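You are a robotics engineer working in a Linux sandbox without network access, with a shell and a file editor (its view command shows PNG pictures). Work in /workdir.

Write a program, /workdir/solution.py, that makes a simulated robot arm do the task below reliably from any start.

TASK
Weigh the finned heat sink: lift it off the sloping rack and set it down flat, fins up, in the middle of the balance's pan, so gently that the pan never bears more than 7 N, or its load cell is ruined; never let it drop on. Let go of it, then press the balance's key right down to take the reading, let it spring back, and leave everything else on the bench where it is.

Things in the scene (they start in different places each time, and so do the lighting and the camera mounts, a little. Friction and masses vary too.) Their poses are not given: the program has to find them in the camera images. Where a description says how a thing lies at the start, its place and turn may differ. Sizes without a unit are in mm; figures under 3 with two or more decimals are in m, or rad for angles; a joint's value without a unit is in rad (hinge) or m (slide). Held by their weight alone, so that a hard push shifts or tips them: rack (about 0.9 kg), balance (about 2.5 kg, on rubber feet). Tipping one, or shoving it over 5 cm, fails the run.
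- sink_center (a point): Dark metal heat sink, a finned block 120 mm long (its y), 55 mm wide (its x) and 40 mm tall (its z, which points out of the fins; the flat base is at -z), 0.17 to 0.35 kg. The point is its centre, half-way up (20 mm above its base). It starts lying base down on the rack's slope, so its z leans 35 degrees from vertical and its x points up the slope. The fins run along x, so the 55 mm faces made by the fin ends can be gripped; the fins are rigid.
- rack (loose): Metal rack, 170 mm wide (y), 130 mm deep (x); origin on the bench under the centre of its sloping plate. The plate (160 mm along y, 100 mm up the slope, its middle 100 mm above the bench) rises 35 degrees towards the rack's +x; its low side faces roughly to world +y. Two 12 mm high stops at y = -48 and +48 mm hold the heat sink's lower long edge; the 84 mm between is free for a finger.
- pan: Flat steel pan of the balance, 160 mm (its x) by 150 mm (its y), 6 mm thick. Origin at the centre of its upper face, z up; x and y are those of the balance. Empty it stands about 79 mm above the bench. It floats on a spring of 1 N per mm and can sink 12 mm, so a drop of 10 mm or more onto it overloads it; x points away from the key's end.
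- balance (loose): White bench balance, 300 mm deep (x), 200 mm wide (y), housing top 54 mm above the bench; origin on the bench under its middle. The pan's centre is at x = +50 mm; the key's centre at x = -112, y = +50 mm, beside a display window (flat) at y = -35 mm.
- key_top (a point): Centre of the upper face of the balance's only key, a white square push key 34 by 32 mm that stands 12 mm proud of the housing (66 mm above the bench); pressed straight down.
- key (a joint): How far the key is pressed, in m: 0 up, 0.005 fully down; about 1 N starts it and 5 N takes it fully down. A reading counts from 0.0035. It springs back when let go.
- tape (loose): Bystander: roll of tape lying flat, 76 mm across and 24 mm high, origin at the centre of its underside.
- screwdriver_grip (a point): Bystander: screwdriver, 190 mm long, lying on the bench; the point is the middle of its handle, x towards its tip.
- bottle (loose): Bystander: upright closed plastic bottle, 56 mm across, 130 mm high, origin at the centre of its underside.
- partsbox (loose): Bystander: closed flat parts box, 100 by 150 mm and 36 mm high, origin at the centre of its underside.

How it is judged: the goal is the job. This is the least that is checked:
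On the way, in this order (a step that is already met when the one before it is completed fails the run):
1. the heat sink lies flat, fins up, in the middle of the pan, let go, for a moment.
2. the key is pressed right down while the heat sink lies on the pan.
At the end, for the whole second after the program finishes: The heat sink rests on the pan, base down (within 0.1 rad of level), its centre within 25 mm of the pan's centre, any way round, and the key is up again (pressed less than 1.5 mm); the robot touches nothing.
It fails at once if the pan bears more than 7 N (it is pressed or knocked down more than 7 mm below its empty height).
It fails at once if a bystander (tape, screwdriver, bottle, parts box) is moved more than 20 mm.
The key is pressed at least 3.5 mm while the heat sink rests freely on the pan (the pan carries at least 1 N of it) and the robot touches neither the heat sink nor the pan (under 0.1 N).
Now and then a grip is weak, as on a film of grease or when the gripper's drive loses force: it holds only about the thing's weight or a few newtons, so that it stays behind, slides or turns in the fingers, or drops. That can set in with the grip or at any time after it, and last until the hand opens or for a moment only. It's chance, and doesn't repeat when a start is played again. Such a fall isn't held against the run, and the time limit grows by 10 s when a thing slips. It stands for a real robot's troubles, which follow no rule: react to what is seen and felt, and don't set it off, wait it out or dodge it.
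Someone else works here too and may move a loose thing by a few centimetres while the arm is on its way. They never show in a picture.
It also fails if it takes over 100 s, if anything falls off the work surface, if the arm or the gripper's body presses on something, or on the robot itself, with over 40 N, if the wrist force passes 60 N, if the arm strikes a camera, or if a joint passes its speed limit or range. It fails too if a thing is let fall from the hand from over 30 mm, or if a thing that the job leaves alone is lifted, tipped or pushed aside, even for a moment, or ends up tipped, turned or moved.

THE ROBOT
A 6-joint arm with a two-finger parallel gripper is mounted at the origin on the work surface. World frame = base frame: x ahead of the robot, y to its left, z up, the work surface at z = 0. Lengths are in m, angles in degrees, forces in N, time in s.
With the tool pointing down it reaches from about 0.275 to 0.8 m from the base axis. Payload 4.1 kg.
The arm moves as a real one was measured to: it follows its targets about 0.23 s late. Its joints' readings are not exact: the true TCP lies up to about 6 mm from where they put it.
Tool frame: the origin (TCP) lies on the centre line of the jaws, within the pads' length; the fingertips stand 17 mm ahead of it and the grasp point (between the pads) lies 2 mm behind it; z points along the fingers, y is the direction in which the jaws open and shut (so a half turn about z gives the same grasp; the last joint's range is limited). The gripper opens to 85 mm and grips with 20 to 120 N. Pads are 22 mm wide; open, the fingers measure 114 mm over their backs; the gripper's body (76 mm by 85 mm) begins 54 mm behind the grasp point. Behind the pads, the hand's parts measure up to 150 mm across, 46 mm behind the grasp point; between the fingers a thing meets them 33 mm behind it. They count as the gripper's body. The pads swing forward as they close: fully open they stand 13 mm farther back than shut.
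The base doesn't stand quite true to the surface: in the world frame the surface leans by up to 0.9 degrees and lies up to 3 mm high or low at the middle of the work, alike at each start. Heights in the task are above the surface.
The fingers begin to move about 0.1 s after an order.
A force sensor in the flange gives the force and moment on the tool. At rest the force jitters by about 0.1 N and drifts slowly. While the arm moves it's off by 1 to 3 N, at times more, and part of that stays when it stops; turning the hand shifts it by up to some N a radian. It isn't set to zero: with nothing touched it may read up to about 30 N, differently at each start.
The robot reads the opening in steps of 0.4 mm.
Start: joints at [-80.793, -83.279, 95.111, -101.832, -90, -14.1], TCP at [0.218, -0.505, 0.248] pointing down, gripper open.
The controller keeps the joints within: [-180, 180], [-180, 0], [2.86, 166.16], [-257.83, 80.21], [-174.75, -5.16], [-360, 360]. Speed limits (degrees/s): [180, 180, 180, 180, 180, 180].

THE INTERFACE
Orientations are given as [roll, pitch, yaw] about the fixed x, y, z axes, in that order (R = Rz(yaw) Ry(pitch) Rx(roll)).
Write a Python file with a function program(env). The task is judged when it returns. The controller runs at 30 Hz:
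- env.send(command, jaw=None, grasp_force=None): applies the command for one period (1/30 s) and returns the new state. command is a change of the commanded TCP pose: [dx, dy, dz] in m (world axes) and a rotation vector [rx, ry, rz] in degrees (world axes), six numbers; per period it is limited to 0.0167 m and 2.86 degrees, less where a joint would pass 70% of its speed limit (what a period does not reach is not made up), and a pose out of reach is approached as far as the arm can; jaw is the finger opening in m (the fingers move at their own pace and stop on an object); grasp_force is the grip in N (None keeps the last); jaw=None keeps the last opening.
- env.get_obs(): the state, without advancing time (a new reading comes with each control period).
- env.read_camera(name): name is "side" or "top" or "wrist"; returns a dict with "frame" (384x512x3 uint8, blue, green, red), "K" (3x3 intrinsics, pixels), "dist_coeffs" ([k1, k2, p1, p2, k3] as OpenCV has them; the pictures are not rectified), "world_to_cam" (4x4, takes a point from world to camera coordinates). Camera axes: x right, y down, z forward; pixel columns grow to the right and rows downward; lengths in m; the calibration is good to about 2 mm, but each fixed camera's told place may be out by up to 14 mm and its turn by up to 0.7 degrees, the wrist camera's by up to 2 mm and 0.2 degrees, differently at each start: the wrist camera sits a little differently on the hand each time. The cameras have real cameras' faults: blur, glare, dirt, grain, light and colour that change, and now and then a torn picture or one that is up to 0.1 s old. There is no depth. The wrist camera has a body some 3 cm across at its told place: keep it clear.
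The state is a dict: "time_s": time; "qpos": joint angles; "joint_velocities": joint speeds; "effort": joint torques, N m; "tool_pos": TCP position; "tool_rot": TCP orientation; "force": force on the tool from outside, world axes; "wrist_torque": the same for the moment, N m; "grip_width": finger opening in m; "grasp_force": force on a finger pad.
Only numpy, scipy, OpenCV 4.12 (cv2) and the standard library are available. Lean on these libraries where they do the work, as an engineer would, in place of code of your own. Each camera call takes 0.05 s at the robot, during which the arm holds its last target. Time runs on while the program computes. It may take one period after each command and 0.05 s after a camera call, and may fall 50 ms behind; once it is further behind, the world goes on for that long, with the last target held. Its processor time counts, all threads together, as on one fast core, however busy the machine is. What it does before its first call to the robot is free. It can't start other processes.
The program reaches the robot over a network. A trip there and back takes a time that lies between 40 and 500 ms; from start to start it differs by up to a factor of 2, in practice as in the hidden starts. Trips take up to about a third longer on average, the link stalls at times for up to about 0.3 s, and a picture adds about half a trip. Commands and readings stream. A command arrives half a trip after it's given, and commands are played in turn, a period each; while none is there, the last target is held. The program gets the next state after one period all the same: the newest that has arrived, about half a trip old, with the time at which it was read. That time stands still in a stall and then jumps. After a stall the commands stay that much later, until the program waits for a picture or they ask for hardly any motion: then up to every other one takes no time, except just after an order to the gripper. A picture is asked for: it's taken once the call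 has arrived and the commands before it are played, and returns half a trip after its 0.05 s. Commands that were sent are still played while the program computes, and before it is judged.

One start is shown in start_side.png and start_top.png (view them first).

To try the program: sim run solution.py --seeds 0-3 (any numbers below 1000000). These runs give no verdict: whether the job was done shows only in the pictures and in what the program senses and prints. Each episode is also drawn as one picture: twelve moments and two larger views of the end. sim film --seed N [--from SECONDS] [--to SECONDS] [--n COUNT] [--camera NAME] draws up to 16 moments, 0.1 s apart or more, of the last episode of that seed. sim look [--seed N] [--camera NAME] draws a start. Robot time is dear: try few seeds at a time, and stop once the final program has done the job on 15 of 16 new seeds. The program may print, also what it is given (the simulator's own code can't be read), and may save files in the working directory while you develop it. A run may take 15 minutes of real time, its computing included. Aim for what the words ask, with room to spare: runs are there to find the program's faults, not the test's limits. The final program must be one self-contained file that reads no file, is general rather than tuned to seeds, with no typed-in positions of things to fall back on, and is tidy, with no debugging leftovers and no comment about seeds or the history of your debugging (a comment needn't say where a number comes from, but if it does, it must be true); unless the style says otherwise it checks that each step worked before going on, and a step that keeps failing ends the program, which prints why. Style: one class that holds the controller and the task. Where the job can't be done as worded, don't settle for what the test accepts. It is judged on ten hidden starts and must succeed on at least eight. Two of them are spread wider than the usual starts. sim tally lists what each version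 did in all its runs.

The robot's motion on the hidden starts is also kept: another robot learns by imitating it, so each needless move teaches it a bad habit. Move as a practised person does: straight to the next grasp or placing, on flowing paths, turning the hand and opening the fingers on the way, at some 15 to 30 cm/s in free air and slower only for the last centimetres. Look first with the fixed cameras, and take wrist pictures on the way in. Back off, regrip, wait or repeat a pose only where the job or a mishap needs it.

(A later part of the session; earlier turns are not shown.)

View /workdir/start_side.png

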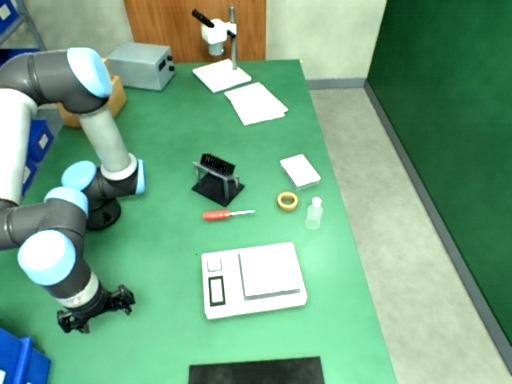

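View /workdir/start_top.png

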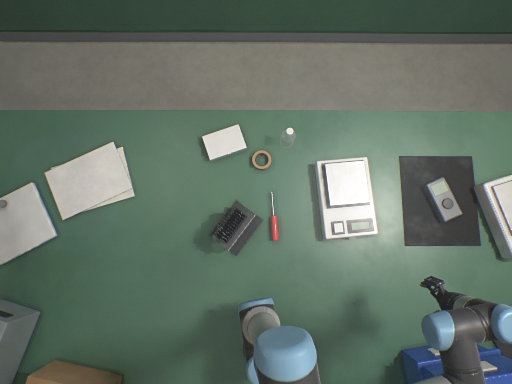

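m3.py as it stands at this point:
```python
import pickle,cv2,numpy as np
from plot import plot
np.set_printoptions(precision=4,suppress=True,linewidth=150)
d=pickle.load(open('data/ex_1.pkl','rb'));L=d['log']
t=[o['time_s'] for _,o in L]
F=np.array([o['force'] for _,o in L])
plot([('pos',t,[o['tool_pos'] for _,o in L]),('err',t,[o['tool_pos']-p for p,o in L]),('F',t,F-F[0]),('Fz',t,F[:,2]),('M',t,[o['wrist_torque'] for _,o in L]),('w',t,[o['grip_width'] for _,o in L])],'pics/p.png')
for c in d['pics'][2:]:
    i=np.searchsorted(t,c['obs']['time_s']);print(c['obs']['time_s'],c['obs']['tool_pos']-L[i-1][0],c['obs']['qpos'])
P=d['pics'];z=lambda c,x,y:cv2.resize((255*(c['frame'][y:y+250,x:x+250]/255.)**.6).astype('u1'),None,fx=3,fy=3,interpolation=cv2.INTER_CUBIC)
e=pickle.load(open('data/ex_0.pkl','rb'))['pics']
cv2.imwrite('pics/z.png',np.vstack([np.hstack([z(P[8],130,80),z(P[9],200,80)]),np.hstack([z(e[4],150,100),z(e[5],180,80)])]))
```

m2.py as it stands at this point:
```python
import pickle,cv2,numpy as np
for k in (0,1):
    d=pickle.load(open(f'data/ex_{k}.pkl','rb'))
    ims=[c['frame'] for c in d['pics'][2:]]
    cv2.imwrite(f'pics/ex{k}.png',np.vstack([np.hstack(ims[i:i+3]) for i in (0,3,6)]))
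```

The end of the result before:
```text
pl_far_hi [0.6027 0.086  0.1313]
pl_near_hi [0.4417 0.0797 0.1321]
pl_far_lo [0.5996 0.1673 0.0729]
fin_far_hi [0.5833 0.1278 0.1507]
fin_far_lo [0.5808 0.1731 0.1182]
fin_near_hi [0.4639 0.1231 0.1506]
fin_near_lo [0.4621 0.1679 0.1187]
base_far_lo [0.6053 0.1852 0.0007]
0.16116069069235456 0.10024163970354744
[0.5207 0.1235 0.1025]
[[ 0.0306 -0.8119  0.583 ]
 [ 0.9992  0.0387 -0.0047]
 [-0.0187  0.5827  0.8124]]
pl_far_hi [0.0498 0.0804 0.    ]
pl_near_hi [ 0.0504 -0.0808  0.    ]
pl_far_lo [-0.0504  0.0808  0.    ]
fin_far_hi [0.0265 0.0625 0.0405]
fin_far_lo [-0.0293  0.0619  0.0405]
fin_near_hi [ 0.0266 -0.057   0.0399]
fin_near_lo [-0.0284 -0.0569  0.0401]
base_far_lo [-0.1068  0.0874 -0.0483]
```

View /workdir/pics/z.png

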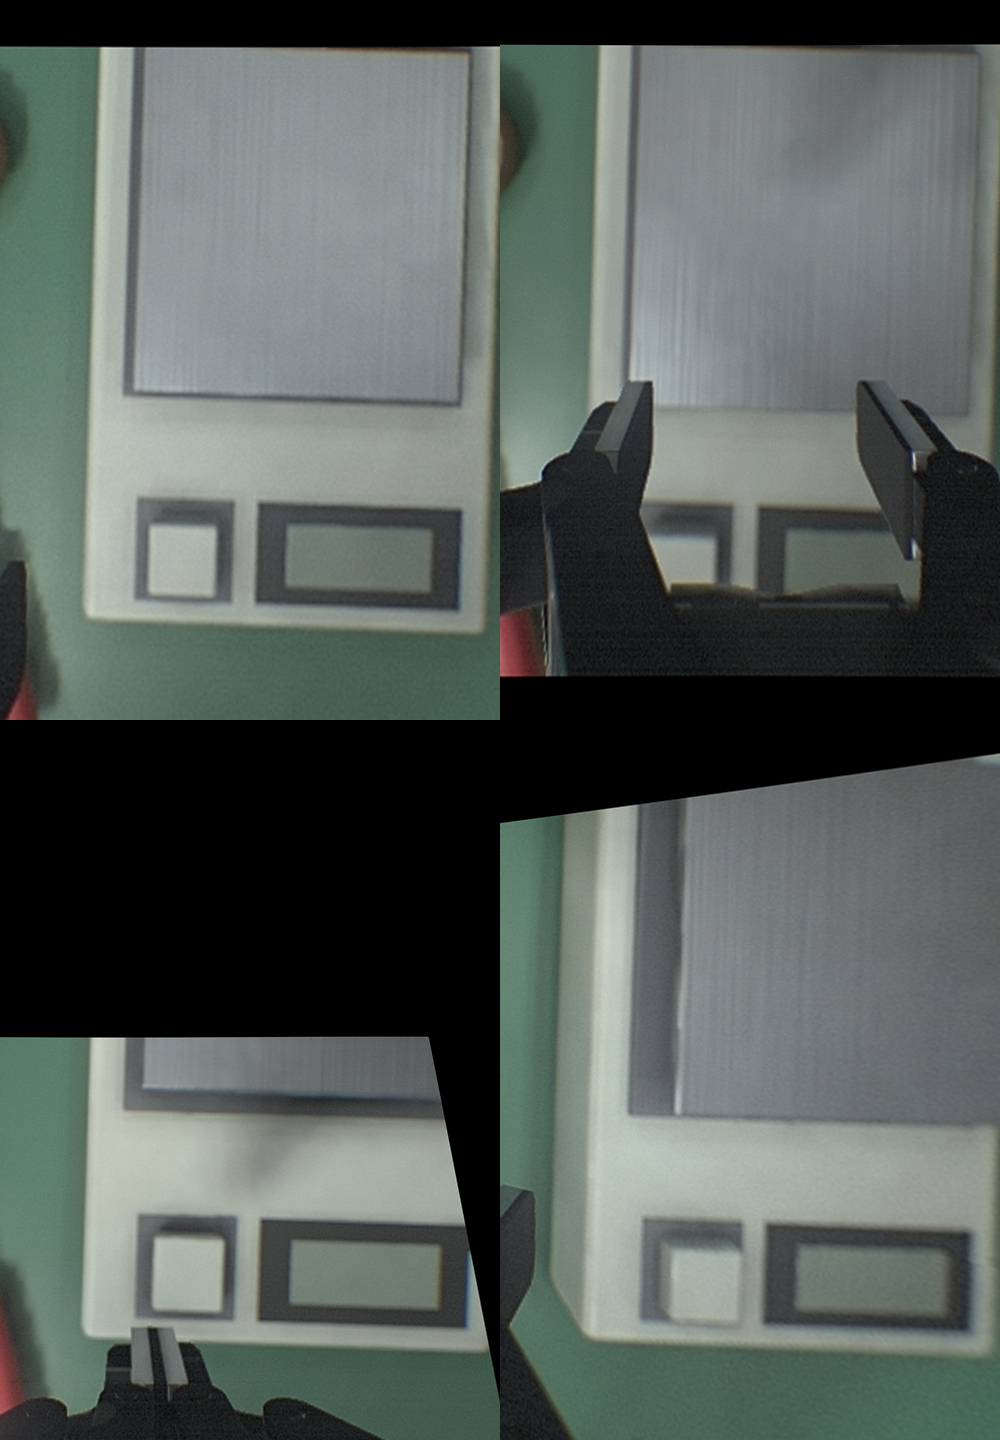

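```bash
cd /workdir; cat > vis.py <<'E'
from types import SimpleNamespace

import cv2
import numpy as np
from scipy.spatial.transform import Rotation

cv2.setNumThreads(1)

# ---------------------------------------------------------------- geometry

SLOPE = 35.0                                   # of the rack's plate, degrees
SINK_HALF = np.array([0.0275, 0.060, 0.020])
PAN_CENTRE = np.array([0.050, 0.0, 0.079])     # in the balance's frame
KEY_TOP = np.array([-0.112, 0.050, 0.066])
HOUSING_TOP = 0.054


def pose(xyz=(0, 0, 0), rpy=(0, 0, 0)):
    """4x4 transform from a position and roll, pitch, yaw in degrees."""
    T = np.eye(4)
    T[:3, :3] = Rotation.from_euler("xyz", rpy, degrees=True).as_matrix()
    T[:3, 3] = xyz
    return T


def apply(T, points):
    return np.asarray(points) @ T[:3, :3].T + T[:3, 3]


def shifted(T, offset):
    """T moved by an offset given in its parent's axes."""
    return pose(offset) @ T


def heading(T, axis=0):
    return np.degrees(np.arctan2(T[1, axis], T[0, axis]))


def turn(A, B):
    """Rotation vector (degrees, parent axes) that takes pose A to pose B."""
    return Rotation.from_matrix(B[:3, :3] @ A[:3, :3].T).as_rotvec(degrees=True)


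inv, norm = np.linalg.inv, np.linalg.norm
PLATE = pose((0, 0, 0.100), (0, -SLOPE, 0))    # the plate's face in the rack's frame
SEAT = PLATE @ pose((-0.001, 0, SINK_HALF[2])) # the sink's centre in the rack's frame

# ------------------------------------------------------------ shape models
# A model is a set of points on edges plus the boxes that can hide them. A row
# holds a point, the edge's direction and the direction towards the brighter
# side (zero where that depends on the light).


def edge(a, b, step, bright=(0, 0, 0)):
    a, b = np.array(a, float), np.array(b, float)
    n = max(2, round(norm(b - a) / step))
    points = a + np.outer((np.arange(n) + 0.5) / n, b - a)
    return np.c_[points, np.tile(np.r_[(b - a) / norm(b - a), bright], (n, 1))]


def rectangle(centre, half, step, inside=0, trim=0.0):
    """Level rectangle; inside is +1 if it is brighter than its surround, -1 if darker."""
    rows = []
    for out, along in ((0, 1), (1, 0)):
        for sign in (-1, 1):
            normal, run = sign * np.eye(3)[out], np.eye(3)[along] * (half[along] - trim)
            middle = np.array(centre) + normal * half[out]
            rows.append(edge(middle - run, middle + run, step, -inside * normal))
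    return np.vstack(rows)


def model(rows, boxes):
    """boxes: (pose of the centre, half sizes)."""
    return SimpleNamespace(rows=np.vstack(rows), boxes=boxes)


def placed(part, T):
    rows = np.c_[apply(T, part.rows[:, :3]), part.rows[:, 3:6] @ T[:3, :3].T, part.rows[:, 6:] @ T[:3, :3].T]
    return model([rows], [(T @ B, half) for B, half in part.boxes])


def joined(*parts):
    return model([p.rows for p in parts], [b for p in parts for b in p.boxes])


def sink_model(step, fins):
    """With its twelve fins for close views, as a plain block for distant ones."""
    hx, hy, hz = SINK_HALF
    rows = [rectangle((0, 0, -hz), (hx, hy), step, -1)]
    rows += [edge((x, y, -hz), (x, y, hz), step) for x in (-hx, hx) for y in (-hy, hy)]
    if not fins:
        return model(rows + [rectangle((0, 0, hz), (hx, hy), step, -1)], [(pose(), SINK_HALF)])
    thick, base = 0.001, 0.0035                # half thicknesses
    boxes = [(pose((0, 0, base - hz)), (hx, hy, base))]
    for y in np.linspace(thick - hy, hy - thick, 12):
        boxes.append((pose((0, y, 0)), (hx, thick, hz)))
        for side in (-1, 1):
            face = y + side * thick
            outer = abs(face) > hy - thick
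            rows.append(edge((-hx, face, hz), (hx, face, hz), 2 * step, (0, 0 if outer else -side, 0)))
            if not outer:
                rows += [edge((x, face, 2 * base - hz), (x, face, hz), 2 * step) for x in (-hx, hx)]
    return model(rows, boxes)


def plate_model(step):
    return model([rectangle((0, 0, 0), (0.050, 0.080), step)], [(pose((0, 0, -0.003)), (0.050, 0.080, 0.003))])


def rack_model(step):
    foot = model([rectangle((0, 0, 0.004), (0.065, 0.085), step, -1)], [])
    return joined(foot, placed(plate_model(step), PLATE))


def balance_model(step):
    top, display = HOUSING_TOP, (-0.112, -0.035, HOUSING_TOP + 0.001)
    rows = [rectangle((0, 0, top - 0.002), (0.1495, 0.0995), step, 1, trim=0.012),
            rectangle((0, 0, 0.006), (0.150, 0.100), step, 1, trim=0.012),
            rectangle((PAN_CENTRE[0], 0, top), (0.086, 0.081), step, -1),
            rectangle(PAN_CENTRE, (0.080, 0.075), step),
            rectangle((*KEY_TOP[:2], top), (0.025, 0.024), step / 2, -1),
            rectangle(KEY_TOP, (0.017, 0.016), step / 2, 1),
            rectangle(display, (0.025, 0.050), step / 2, -1),
            rectangle(display, (0.017, 0.037), step / 2, 1)]
    boxes = [(pose((0, 0, 0.029)), (0.149, 0.099, 0.023)),
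             (pose(PAN_CENTRE - (0, 0, 0.003)), (0.080, 0.075, 0.003)),
             (pose(KEY_TOP - (0, 0, 0.006)), (0.017, 0.016, 0.006))]
    return model(rows, boxes)


# ------------------------------------------------------------------ vision


def make_view(shot, opening=None):
    """Rectified picture; for the wrist camera give the jaw opening, to blank out the fingers."""
    K = shot["K"]
    image = cv2.undistort(shot["frame"], K, shot["dist_coeffs"])
    image = cv2.GaussianBlur(np.sqrt(image.astype(np.float32) / 255 + 0.02), (0, 0), 0.7)
    free = np.zeros(image.shape[:2], np.uint8)
    free[5:-5, 5:-5] = 1
    if opening is not None:
        left, right = 277 - 1230 * opening, 277 + 1230 * opening
        fingers = [(left + 8, 226), (left - 30, 226), (left - 90, 275), (0, 290), (0, 384), (512, 384),
                   (512, 285), (right + 95, 270), (right + 35, 226), (right - 8, 226), (right - 8, 290),
                   (right + 5, 336), (left + 35, 336), (left + 10, 300)]
        cv2.fillPoly(free, [np.int32(fingers)], 0)
    return SimpleNamespace(image=image, free=free, K=K, T=shot["world_to_cam"],
                           eye=inv(shot["world_to_cam"])[:3, 3], hiders=[])


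def project(view, points):
    p = apply(view.T, points) @ view.K.T
    return p[:, :2] / np.maximum(p[:, 2:], 1e-3)


def hidden(points, eye, boxes):
    """Which points have a box between them and the eye."""
    out = np.zeros(len(points), bool)
    for B, half in boxes:
        start = (points - B[:3, 3]) @ B[:3, :3]
        ray = (eye - points) @ B[:3, :3] + 1e-12
        reach = (np.array(half) - 1e-4) * np.sign(ray)
        enter, leave = ((-reach - start) / ray).max(1), ((reach - start) / ray).min(1)
        out |= (enter < leave) & (leave > 0) & (enter < 1)
    return out


def outline(view, part, T, clip=True):
    """The model's visible edge points: world place, pixel, pixel normal and sign of the contrast."""
    world = placed(part, T)
    rows = world.rows[~hidden(world.rows[:, :3], view.eye, world.boxes + view.hiders)]
    points = rows[:, :3]
    uv = project(view, points)
    along = project(view, points + 1e-3 * rows[:, 3:6]) - uv
    normal = along[:, ::-1] * (1, -1) / (norm(along, axis=1, keepdims=True) + 1e-9)
    sign = np.sign(((project(view, points + 1e-3 * rows[:, 6:]) - uv) * normal).sum(1).round(6))
    keep = norm(along, axis=1) > 0.3 * np.median(norm(along, axis=1)) if len(uv) else np.zeros(0, bool)
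    if clip:
        u, v = np.clip(uv, 0, (511, 383)).astype(int).T
        keep &= view.free[v, u] > 0
    return points[keep], uv[keep], normal[keep], sign[keep]


def edge_field(view, shrink):
    """Per pixel: the doubled-angle direction of the edge and the direction of brightening."""
    image = cv2.resize(view.image, None, fx=1 / shrink, fy=1 / shrink, interpolation=cv2.INTER_AREA)
    gx, gy = cv2.Sobel(image, -1, 1, 0, scale=1 / 8), cv2.Sobel(image, -1, 0, 1, scale=1 / 8)
    xx, yy, xy, x, y = (cv2.transform(a, np.full((1, 3), 1 / 3)) for a in (gx * gx, gy * gy, gx * gy, gx, gy))
    energy = xx + yy + 0.02 ** 2
    field = np.dstack([(xx - yy) / energy, 2 * xy / energy, x / np.sqrt(energy), y / np.sqrt(energy)])
    field *= view.free[::shrink, ::shrink, None]
    return cv2.GaussianBlur(field, (0, 0), 0.8)


def search(view, part, guesses, radius, shrink=1):
    """Slide each guessed pose up to radius pixels over the picture; (score, pose), best first."""
    field, r = edge_field(view, shrink), int(radius / shrink)
    pad = r + 40
    field = cv2.copyMakeBorder(field, pad, pad, pad, pad, cv2.BORDER_CONSTANT)
    found = []
    for T in guesses:
        points, uv, n, sign = outline(view, part, T, clip=False)
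        at = np.rint((uv + 0.5) / shrink - 0.5).astype(int) + pad
        keep = ((at >= r) & (at < np.array(field.shape[1::-1]) - r)).all(1)
        if keep.sum() < 20:
            continue
        at, n, sign = at[keep], n[keep], sign[keep]
        low, high = at.min(0), at.max(0) + 1
        template = np.zeros((*(high - low)[::-1], 4), np.float32)
        np.add.at(template, tuple((at - low).T[::-1]),
                  np.c_[n[:, 0] ** 2 - n[:, 1] ** 2, 2 * n[:, 0] * n[:, 1], 0.5 * n * sign[:, None]])
        window = field[low[1] - r:high[1] + r, low[0] - r:high[0] + r]
        _, score, _, best = cv2.minMaxLoc(cv2.matchTemplate(window, template, cv2.TM_CCORR))
        middle = points[keep].mean(0)
        pixel = project(view, middle[None])[0] + (np.array(best) - r) * shrink
        found.append((score / len(at), shifted(T, on_level(view, pixel, middle[2]) - middle)))
    return sorted(found, key=lambda f: -f[0])


def on_level(view, pixel, height):
    ray = view.T[:3, :3].T @ inv(view.K) @ np.r_[pixel, 1]
    return view.eye + ray * (height - view.eye[2]) / ray[2]


def find_edges(view, uv, normal, sign, reach):
    """Distance along each normal to the likeliest edge, and how clear that edge is (0 to 1)."""
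    steps = np.arange(-reach - 1.5, reach + 1.6, 0.5)
    line = uv[:, None] + normal[:, None] * steps[:, None]
    along = 1.5 * normal[:, None, ::-1] * (1, -1)
    profile = sum(cv2.remap(view.image, np.float32(line + k * along), None, cv2.INTER_LINEAR) for k in (-1, 0, 1))
    slope = (profile[:, 2:] - profile[:, :-2]) / 3
    strength = norm(slope, axis=2) / np.sqrt(3)
    strength[slope.sum(2) * sign[:, None] < 0] *= 0.1
    before, here, after = strength[:, :-2], strength[:, 1:-1], strength[:, 2:]
    steps = steps[2:-2]
    clarity = here ** 2 / (here ** 2 + 0.012 ** 2) * ((here >= before) & (here > after))
    i = np.arange(len(uv)), (np.sqrt(here) * clarity * np.exp(-(steps / reach) ** 2)).argmax(1)
    bend = np.minimum(before[i] - 2 * here[i] + after[i], -1e-9)
    return steps[i[1]] + np.clip(0.25 * (before[i] - after[i]) / bend, -0.25, 0.25), clarity[i]


def fit(view, part, T, slack, reaches=(6, 4, 3, 2, 2), prior=None):
    """Pull the model's edges onto the picture's.

    slack is how far the pose may be from the prior along (m) and about (degrees) the
    model's own axes. Returns the share of the visible edges that match, and the pose.
    """
    prior = T if prior is None else prior
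    stiffness = 1 / np.r_[slack[:3], np.radians(slack[3:])] ** 2
    share = 0.0
    for reach in reaches:
        points, uv, normal, sign = outline(view, part, T)
        if len(uv) < 30:
            return 0.0, T
        miss, clarity = find_edges(view, uv, normal, sign, reach)
        local = apply(inv(T), points)
        motions = [np.broadcast_to(a, local.shape) for a in np.eye(3)] + [np.cross(a, local) for a in np.eye(3)]
        J = np.stack([((project(view, apply(T, local + 1e-5 * m)) - uv) * normal).sum(1) / 1e-5 for m in motions], 1)
        gap = inv(T) @ prior
        pull = np.r_[gap[:3, 3], Rotation.from_matrix(gap[:3, :3]).as_rotvec()]
        step = np.zeros(6)
        for _ in range(4):
            weight = 0.1 * clarity / (1 + ((miss - J @ step) / (0.35 * reach)) ** 2)
            step = np.linalg.solve(J.T * weight @ J + np.diag(stiffness), J.T @ (weight * miss) + stiffness * pull)
        T = T @ pose(step[:3], np.degrees(step[3:]))
        share = float(np.mean(clarity * (np.abs(miss - J @ step) < 1.0)))
    return share, T
E
cat > dbg.py <<'E'
from vis import *
import pickle,glob,time
np.set_printoptions(precision=4,suppress=True,linewidth=170)
def draw(view,items,s=2):
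    im=cv2.resize(np.uint8(np.clip((view.image**2-.02)**.75*255,0,255)),None,fx=s,fy=s,interpolation=cv2.INTER_CUBIC)
    for k,(m,T) in enumerate(items):
        for u in outline(view,m,T)[1]: cv2.circle(im,tuple(np.int32(((u+.5)*s-.5)*16)),14,[(0,0,255),(255,0,255),(0,255,255)][k%3],-1,16,4)
    return im
def grid(ims,n,fn):
    ims=list(ims)
    while len(ims)%n: ims.append(ims[0]*0)
    cv2.imwrite(fn,np.vstack([np.hstack(ims[i:i+n]) for i in range(0,len(ims),n)]))
def fmt(T): return np.r_[T[:3,3]*1000,Rotation.from_matrix(T[:3,:3]).as_euler('xyz',degrees=True)].round(1)
E
cat > t1.py <<'E'
from dbg import *
D=[pickle.load(open(f,'rb')) for f in sorted(glob.glob('data/cap*'))]
RK=joined(rack_model(.005),placed(sink_model(.005,False),SEAT));BL=balance_model(.008)
ims=[];ims2=[]
for d in D:
    t=time.process_time();v=make_view(d['top']);s=make_view(d['side'])
    f=search(v,BL,[pose((.55,y,0),(0,0,a)) for y in (-.2,.2) for a in range(-40,41,5)],70,2)
    qb,B=fit(v,BL,f[0][1],[.05,.05,1e-4,.01,.01,10],(3,2,2))
    t1=time.process_time()
    g=search(v,RK,[pose((.55,y,0),(0,0,a-90)) for y in (-.3,0,.3) for a in range(-80,81,8)],64,1)
    qr,Rk=fit(v,RK,g[0][1],[.05,.05,1e-4,.01,.01,10],(3,2,2))
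    t2=time.process_time()
    sec=lambda f:next((round(s,2) for s,T in f if norm(T[:3,3]-f[0][1][:3,3])>.06 or abs(heading(T)-heading(f[0][1]))>20),0)
    print('%.2f %.2f'%(t1-t,t2-t1),round(f[0][0],2),sec(f),round(qb,2),fmt(B),round(g[0][0],2),sec(g),round(qr,2),fmt(Rk))
    ims.append(draw(v,[(BL,B),(RK,Rk)],3)[330:810,400:1150]);ims2.append(draw(s,[(BL,B),(RK,Rk)])[260:700,260:800])
grid(ims,2,'pics/z.png');grid(ims2,3,'pics/z2.png')
E
OMP_NUM_THREADS=1 python3 t1.py
```

View /workdir/pics/z.png

```text
0.77 2.16 0.84 0.19 0.95 [ 597.3 -146.4   -0.     0.     0.    -2.2] 0.5 0.31 0.57 [511.9 137.3   0.   -0.   -0.  -89.3]
0.75 2.23 0.78 0.2 0.86 [578.4 215.2   0.    0.   -0.  -10.5] 0.7 0.42 0.83 [ 624.2 -188.1    0.     0.    -0.  -100.5]
0.77 2.16 0.78 0.16 0.94 [557.4 202.1   0.    0.    0.    4.8] 0.54 0.27 0.66 [ 529.7 -321.6    0.    -0.    -0.  -126.6]
0.87 3.15 0.76 0.2 0.94 [ 553.3 -168.6    0.    -0.    -0.    -7.6] 0.5 0.42 0.71 [ 476.3  107.6    0.    -0.    -0.  -103.3]
1.07 2.36 0.8 0.18 0.89 [469.8 315.8  -0.   -0.    0.   -8.1] 0.46 0.34 0.38 [ 595.1 -123.6    0.    -0.     0.  -116.4]
0.72 2.08 0.77 0.18 0.89 [533.6 233.6  -0.    0.   -0.   -3.5] 0.5 0.33 0.71 [ 494.9 -253.9   -0.     0.    -0.   -96.1]
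0.77 2.51 0.8 0.19 0.96 [ 562.4 -215.2   -0.     0.     0.   -11. ] 0.48 0.4 0.57 [ 389.2  259.9   -0.    -0.    -0.  -127.4]
0.82 2.13 0.79 0.23 0.91 [ 521.2 -317.3    0.    -0.    -0.     7.8] 0.61 0.34 0.67 [ 512.1  177.6    0.     0.    -0.  -144.5]
/workdir/dbg.py:5: RuntimeWarning: invalid value encountered in power
  im=cv2.resize(np.uint8(np.clip((view.image**2-.02)**.75*255,0,255)),None,fx=s,fy=s,interpolation=cv2.INTER_CUBIC)
/workdir/dbg.py:5: RuntimeWarning: invalid value encountered in cast
  im=cv2.resize(np.uint8(np.clip((view.image**2-.02)**.75*255,0,255)),None,fx=s,fy=s,interpolation=cv2.INTER_CUBIC)
```

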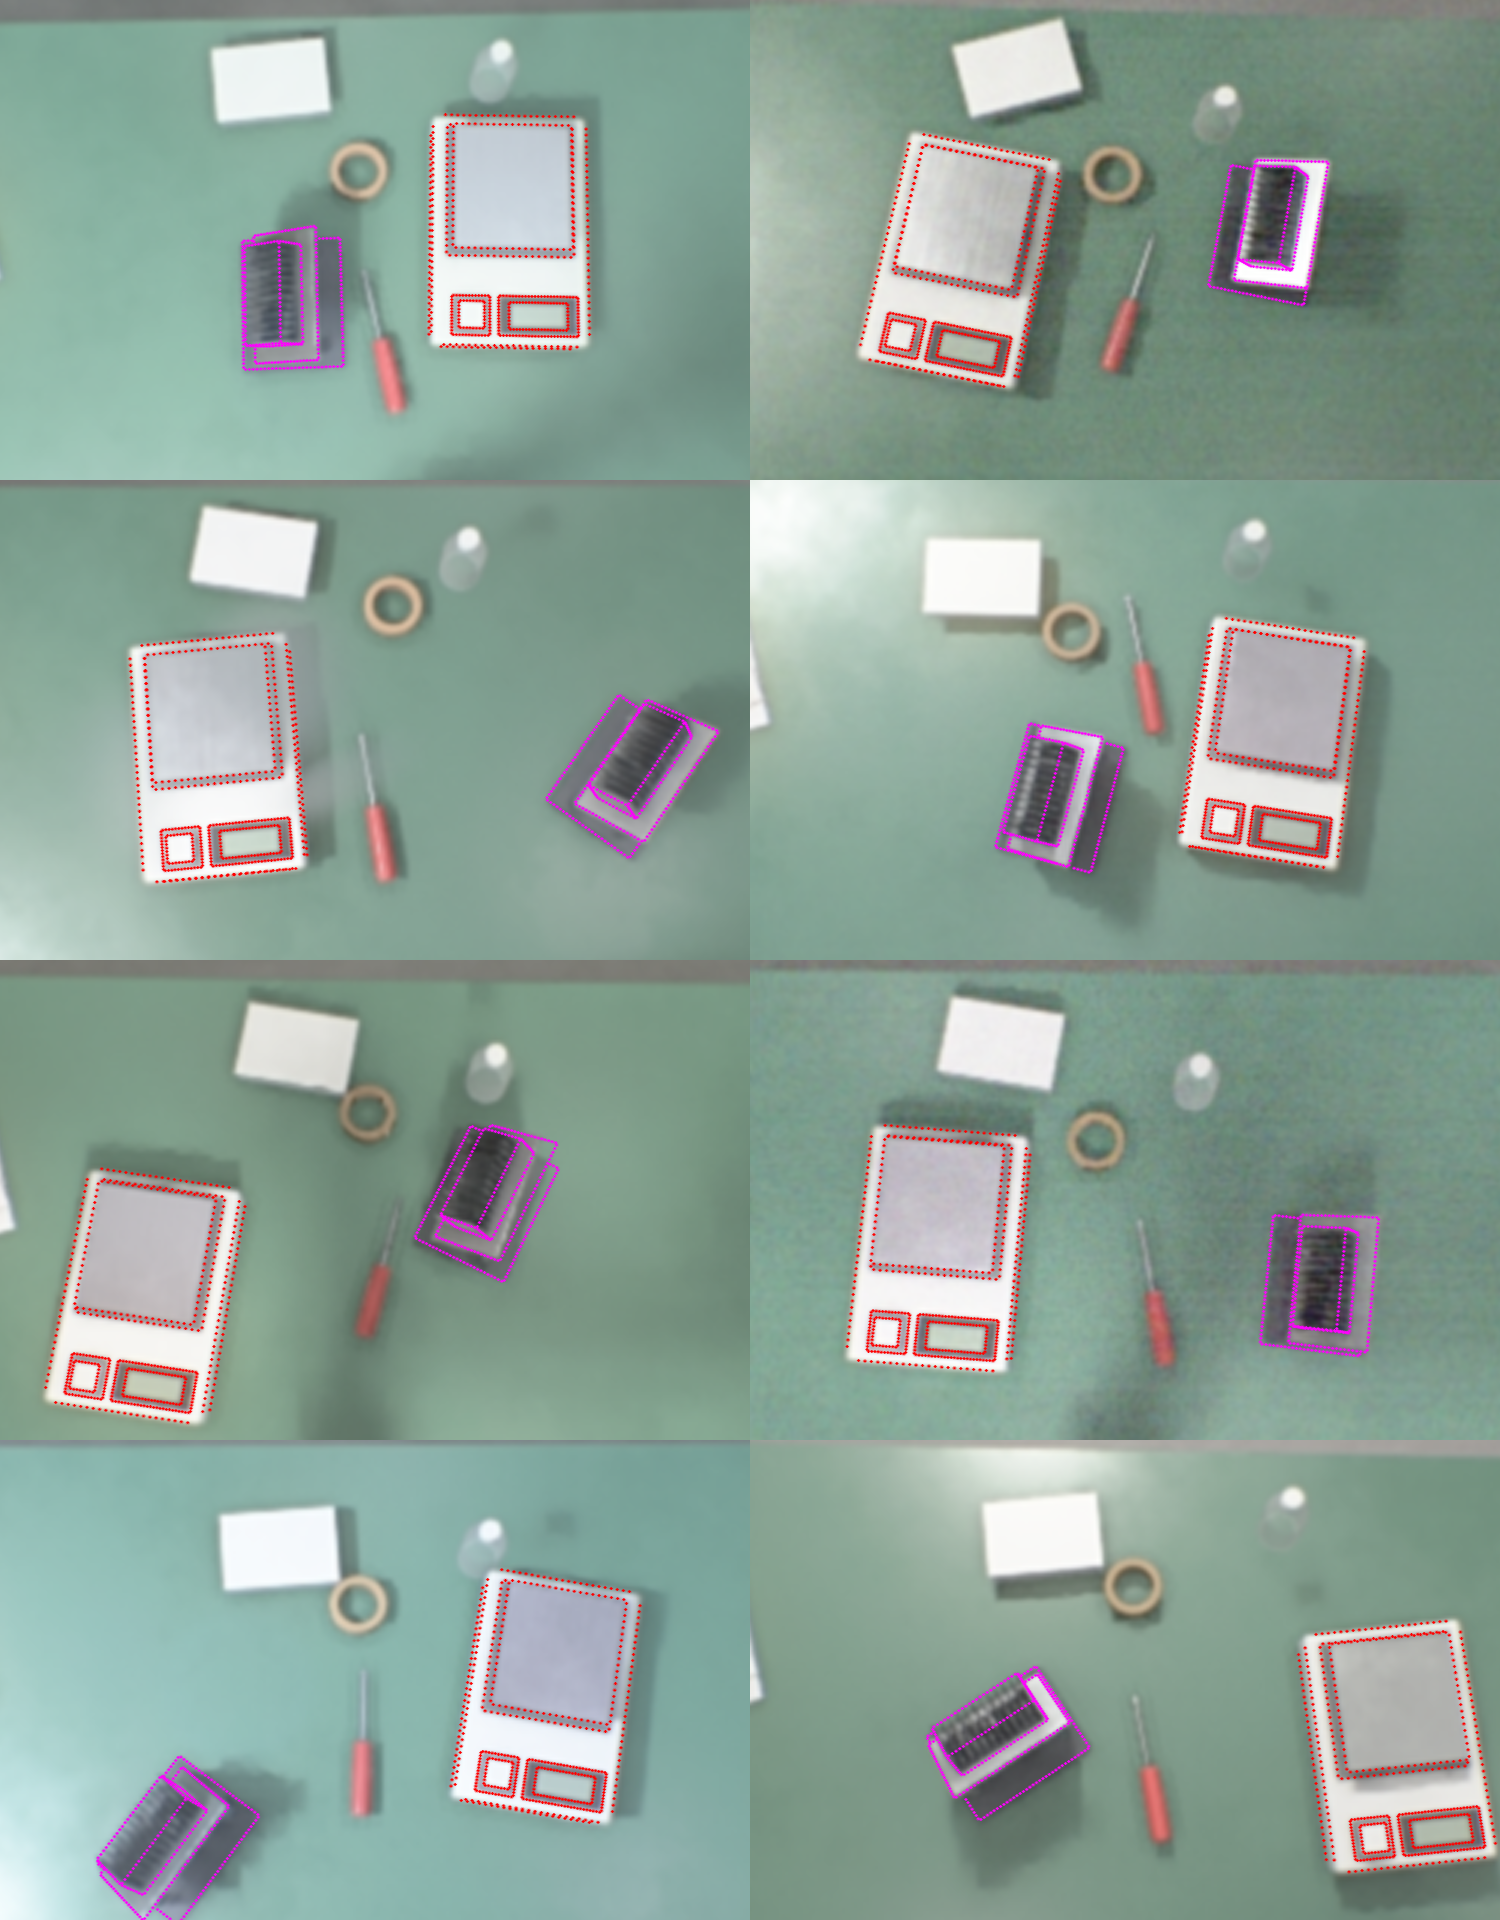

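```bash
cd /workdir; python3 - <<'E'
s=open('vis.py').read()
a=s.index('def search(');b=s.index('def on_level')
s=s[:a]+'''def search(view, part, guesses, radius, shrink=1):
    """Slide each guessed pose up to radius pixels over the picture; (score, pose), best first."""
    if shrink not in view.fields:
        view.fields[shrink] = edge_field(view, shrink)
    r = int(radius / shrink)
    field = np.pad(view.fields[shrink].transpose(2, 0, 1), ((0, 0), (2 * r, 2 * r), (2 * r, 2 * r)))
    windows = sliding_window_view(field, (2 * r + 1, 2 * r + 1), axis=(1, 2))
    found = []
    for T in guesses:
        points, uv, n, sign = outline(view, part, T, clip=False)
        at = np.rint((uv + 0.5) / shrink - 0.5).astype(int) + r
        keep = ((at >= 0) & (at < windows.shape[2:0:-1])).all(1)
        if keep.sum() < 20:
            continue
        wanted = np.float32(np.c_[n[:, 0] ** 2 - n[:, 1] ** 2, 2 * n[:, 0] * n[:, 1], 0.5 * n * sign[:, None]])
        scores = sum(np.tensordot(wanted[keep, c], windows[c][at[keep, 1], at[keep, 0]], 1) for c in range(4))
        _, score, _, best = cv2.minMaxLoc(scores)
        middle = points[keep].mean(0)
        pixel = project(view, middle[None])[0] + (np.array(best) - r) * shrink
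        found.append((score / len(at), shifted(T, on_level(view, pixel, middle[2]) - middle)))
    return sorted(found, key=lambda f: -f[0])


def spots(view, height, size, bright, count):
    """Places within reach, at this height, where a patch is most unlike the bench round it."""
    cell = 0.008
    x, y = np.meshgrid(np.arange(0.10, 0.95, cell), np.arange(-0.75, 0.75, cell), indexing="ij")
    points = np.dstack([x, y, np.full_like(x, height)])
    uv = np.float32(project(view, points.reshape(-1, 3))).reshape(*x.shape, 2)
    level = cv2.remap(view.image, uv, None, cv2.INTER_LINEAR, borderMode=cv2.BORDER_REPLICATE)
    level = level.min(2) if bright else -np.log(level.max(2))
    contrast = gaussian_filter(level, 0.3 * size / cell) - gaussian_filter(level, size / cell)
    peak = (contrast == maximum_filter(contrast, int(size / cell))) & (x > 0.2) & (np.hypot(x, y) < 0.85)
    return points[peak][np.argsort(-contrast[peak])[:count]]


'''+s[b:]
s=s.replace("from scipy.spatial","from numpy.lib.stride_tricks import sliding_window_view\nfrom scipy.ndimage import gaussian_filter, maximum_filter\nfrom scipy.spatial").replace("hiders=[])","hiders=[], fields={})")
open('vis.py','w').write(s)
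E
sed -i 's/(view.image\*\*2-.02)\*\*.75/abs(view.image**2-.02)**.75/' dbg.py
cat > t1.py <<'E'
from dbg import *
D=[pickle.load(open(f,'rb')) for f in sorted(glob.glob('data/cap*'))]
RK=joined(rack_model(.008),placed(sink_model(.006,False),SEAT));BL=balance_model(.016)
for cam in ('top','side'):
  for d in D:
    t=time.process_time();v=make_view(d[cam])
    sp=spots(v,.06,.2,True,3)
    f=search(v,BL,[pose((*p[:2],0),(0,0,a)) for p in sp for a in range(-42,43,6)],24,2)
    qb,B=fit(v,BL,f[0][1],[.05,.05,1e-4,.01,.01,10],(3,2,2))
    t1=time.process_time()
    sr=spots(v,.12,.08,False,4)
    g=search(v,RK,[pose((*p[:2],0),(0,0,a-90)) for p in sr for a in range(-80,81,8)],10,1)
    qr,Rk=fit(v,RK,g[0][1],[.05,.05,1e-4,.01,.01,10],(3,2,2))
    t2=time.process_time()
    sec=lambda f:next((round(s,2) for s,T in f if norm(T[:3,3]-f[0][1][:3,3])>.06 or abs(heading(T)-heading(f[0][1]))>20),0)
    print('%.2f %.2f'%(t1-t,t2-t1),round(f[0][0],2),sec(f),round(qb,2),fmt(B)[[0,1,5]],round(g[0][0],2),sec(g),round(qr,2),fmt(Rk)[[0,1,5]],norm(sp[:,:2]-B[:2,3],axis=1).round(2),norm(sr[:,:2]-Rk[:2,3],axis=1).round(2))
E
cat > t2.py <<'E'
from dbg import *
RK=joined(rack_model(.005),placed(sink_model(.005,False),SEAT));BL=balance_model(.005);SK=sink_model(.004,True)
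SP=joined(SK,placed(plate_model(.004),inv(SEAT)@PLATE))
for k,(B0,R0),ri in ((0,((.5574,.202,4.8),(.5297,-.3216,-126.6)),range(2,7)),(1,((.597,-.146,-2.2),(.512,.137,-89.3)),range(6,11))):
    P=pickle.load(open(f'data/ex_{k}.pkl','rb'))['pics'];ims=[]
    for i in range(2,11):
        c=P[i];v=make_view(c,c['obs']['grip_width']);t=time.process_time()
        if i in ri:
            f=search(v,RK,[pose((*R0[:2],0),(0,0,R0[2]+a)) for a in range(-12,13,4)],60,3)
            q,T=fit(v,RK,f[0][1],[.05,.05,.005,1,1,10]);
            q2,S=fit(v,SK,T@SEAT,[.003,.005,.003,1,1,2],(4,3,2,2))
            print(i,'rack %.2f %.2f %.2f'%(f[0][0],q,q2),fmt(T),fmt(inv(T@SEAT)@S),fmt(S),round(time.process_time()-t,2));ims.append(draw(v,[(rack_model(.004),T),(SK,S)]))
        else:
            f=search(v,BL,[pose((*B0[:2],0),(0,0,B0[2]+a)) for a in range(-6,7,3)],60,3)
            q,T=fit(v,BL,f[0][1],[.05,.05,.005,1,1,10]);print(i,'bal %.2f %.2f'%(f[0][0],q),fmt(T),round(time.process_time()-t,2));ims.append(draw(v,[(BL,T)]))
        ims[-1][cv2.resize(v.free,None,fx=2,fy=2)==0,0]=160
    grid([im[:,130:900] for im in ims],3,f'pics/z{k}.png')
E
export OMP_NUM_THREADS=1; python3 t1.py; python3 t2.py
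```

View /workdir/pics/z1.png

```text
0.19 0.24 0.87 0.22 0.93 [ 597.3 -146.1   -2. ] 0.59 0.34 0.61 [511.5 138.3 -88.6] [0.04 0.37 0.69] [0.03 0.66 0.67 0.83]
0.17 0.26 0.8 0.21 0.86 [578.4 215.1 -10.5] 0.81 0.29 0.81 [ 624.3 -187.9 -100.6] [0.03 0.63 0.42] [0.58 0.02 0.35 0.4 ]
0.17 0.25 0.74 0.19 0.94 [557.4 202.1   4.8] 0.55 0.35 0.66 [ 530.3 -322.  -126.7] [0.04 0.26 0.46] [0.02 0.25 0.4  0.31]
0.17 0.25 0.8 0.19 0.94 [ 553.3 -168.5   -7.6] 0.63 0.32 0.72 [ 476.3  108.1 -103.4] [0.05 0.45 0.27] [0.01 0.77 0.67 0.07]
0.17 0.25 0.79 0.18 0.9 [469.8 315.8  -8.1] 0.52 0.3 0.5 [ 597.3 -112.7 -111.2] [0.04 0.38 0.64] [0.03 0.42 0.46 0.4 ]
0.17 0.23 0.75 0.22 0.89 [533.6 233.5  -3.6] 0.55 0.24 0.68 [ 494.6 -253.5  -95.9] [0.04 0.27 0.76] [0.02 0.31 0.3  0.49]
0.17 0.24 0.79 0.17 0.96 [ 562.3 -215.3  -11. ] 0.55 0.28 0.56 [ 389.3  260.  -127.5] [0.07 0.78 0.39] [0.02 0.07 0.84 0.79]
0.13 0.17 0.85 0.18 0.91 [ 521.2 -317.3    7.8] 0.46 0.22 0.53 [ 493.2  165.5 -143.6] [0.55 0.04] [0.81 0.05 0.73 0.71]
0.10 0.14 0.78 0.25 0.93 [ 608.5 -174.7   -2.6] 0.31 0.28 0.34 [245.8 715.  -17.2] [0.75 0.05 0.34] [1.36 0.81 0.04 1.09]
0.10 0.15 0.48 0.23 0.61 [577.5 222.9 -10.2] 0.42 0.35 0.35 [ 611.1 -287.3 -105.2] [0.02 0.27 1.01] [0.37 1.   0.34 0.04]
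0.12 0.15 0.63 0.22 0.87 [539.8 199.6   4.4] 0.61 0.42 0.53 [ 515.6 -328.5 -125.7] [0.42 0.02 0.27] [0.02 0.1  0.31 0.32]
0.11 0.17 0.82 0.2 0.94 [ 558.6 -162.    -8.1] 0.76 0.43 0.52 [ 482.6  104.7 -103.6] [0.05 0.42 0.36] [0.13 0.01 0.73 0.63]
0.12 0.16 0.74 0.25 0.91 [465.4 314.   -8. ] 0.65 0.32 0.63 [ 600.9 -124.3 -110.9] [0.31 0.09 0.39] [0.09 0.53 0.02 0.13]
0.10 0.16 0.7 0.25 0.87 [548.3 249.5  -4.4] 0.72 0.4 0.51 [ 502.7 -242.4  -95.7] [0.07 0.28 1.04] [0.08 0.37 0.02 1.03]
0.11 0.16 0.16 0.14 0.1 [ 368.  -185.6   -4.9] 0.5 0.38 0.61 [ 382.3  264.9 -122.7] [0.01 0.49 0.57] [0.03 0.89 0.18 0.47]
0.13 0.27 0.81 0.22 0.86 [ 513.2 -307.3    7.5] 0.72 0.33 0.66 [ 505.3  185.2 -146.9] [0.91 0.01 0.52] [0.14 0.03 0.81 0.64]
2 rack 0.57 0.47 0.57 [ 523.8 -325.7   -3.1    0.3   -0.2 -125.2] [ 0.5  0.4  2.4 -0.5  0.1 -0.1] [ 531.5 -314.4  114.9   -0.   -35.1 -125.5] 0.09
3 rack 0.70 0.47 0.39 [ 523.9 -331.    -1.8    0.1   -0.4 -125.2] [-0.2  0.1  1.4  0.1  0.  -0.5] [ 532.  -319.4  114.9    0.5  -35.4 -125.8] 0.08
4 rack 0.49 0.50 0.57 [ 523.2 -328.3    4.1    0.1   -1.3 -125.3] [-0.8  0.3  1.7  0.   0.1  0. ] [ 532.8 -314.8  120.5    0.2  -36.2 -125.4] 0.08
5 rack 0.41 0.35 0.69 [ 526.8 -326.3    4.2    1.1    0.  -124.8] [-0.8  1.1  1.6 -0.2  0.1 -0.2] [ 533.7 -314.3  120.9    1.3  -34.9 -125.9] 0.09
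6 rack 0.66 0.46 0.66 [ 523.5 -326.7    6.7    0.1   -1.5 -124.8] [-0.4  2.  -0.7 -0.  -0.3  0.1] [ 533.7 -315.1  121.3    0.1  -36.8 -124.8] 0.12
7 bal 0.92 0.79 [548.5 199.5   6.2   0.1  -0.4   5.6] 0.33
8 bal 0.41 0.57 [547.4 199.1   5.7  -0.1   0.7   5.4] 0.1
9 bal 0.63 0.49 [548.  200.1   5.9  -0.   -0.3   6. ] 0.08
10 bal 0.70 0.51 [547.7 200.6   5.5  -0.3   0.7   5.6] 0.12
2 bal 0.81 0.79 [ 607.3 -166.1    4.4   -0.5   -0.7   -1.7] 0.11
3 bal 0.29 0.56 [ 607.9 -165.8    5.9    0.1    0.    -1.8] 0.1
4 bal 0.65 0.69 [ 608.4 -165.3    5.7   -0.5    0.1   -1.5] 0.06
5 bal 0.76 0.67 [ 607.6 -166.7    4.5   -0.9    0.    -1.8] 0.07
6 rack 0.50 0.51 0.68 [521.8 124.2   3.9   0.1   0.  -88. ] [-0.9  2.2 -0.1  0.1  0.   0.2] [523.3 137.1 119.1   0.1 -34.9 -87.9] 0.06
7 rack 0.75 0.65 0.72 [521.3 121.3   2.1  -0.1  -1.1 -87.8] [-0.5  2.  -0.2 -0.2  0.   0. ] [522.8 136.2 117.1  -0.3 -36.1 -87.8] 0.05
8 rack 0.64 0.45 0.59 [521.8 121.7   2.1   0.2  -1.  -87.9] [-0.2  2.1  0.9 -0.1  0.1  0.3] [522.9 136.9 118.3  -0.1 -36.  -87.7] 0.05
9 rack 0.37 0.43 0.60 [524.7 123.3   4.1   0.4   0.1 -87.9] [-0.5 -0.5  0.9  0.1  0.1  0.1] [522.9 136.2 120.4   0.6 -34.8 -88.1] 0.08
10 rack 0.65 0.54 0.81 [522.7 121.9   1.    0.9  -0.6 -86.8] [-0.1  2.9  2.3 -0.6  0.1 -0.1] [522.9 136.8 118.5   0.5 -35.5 -87.5] 0.08
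```

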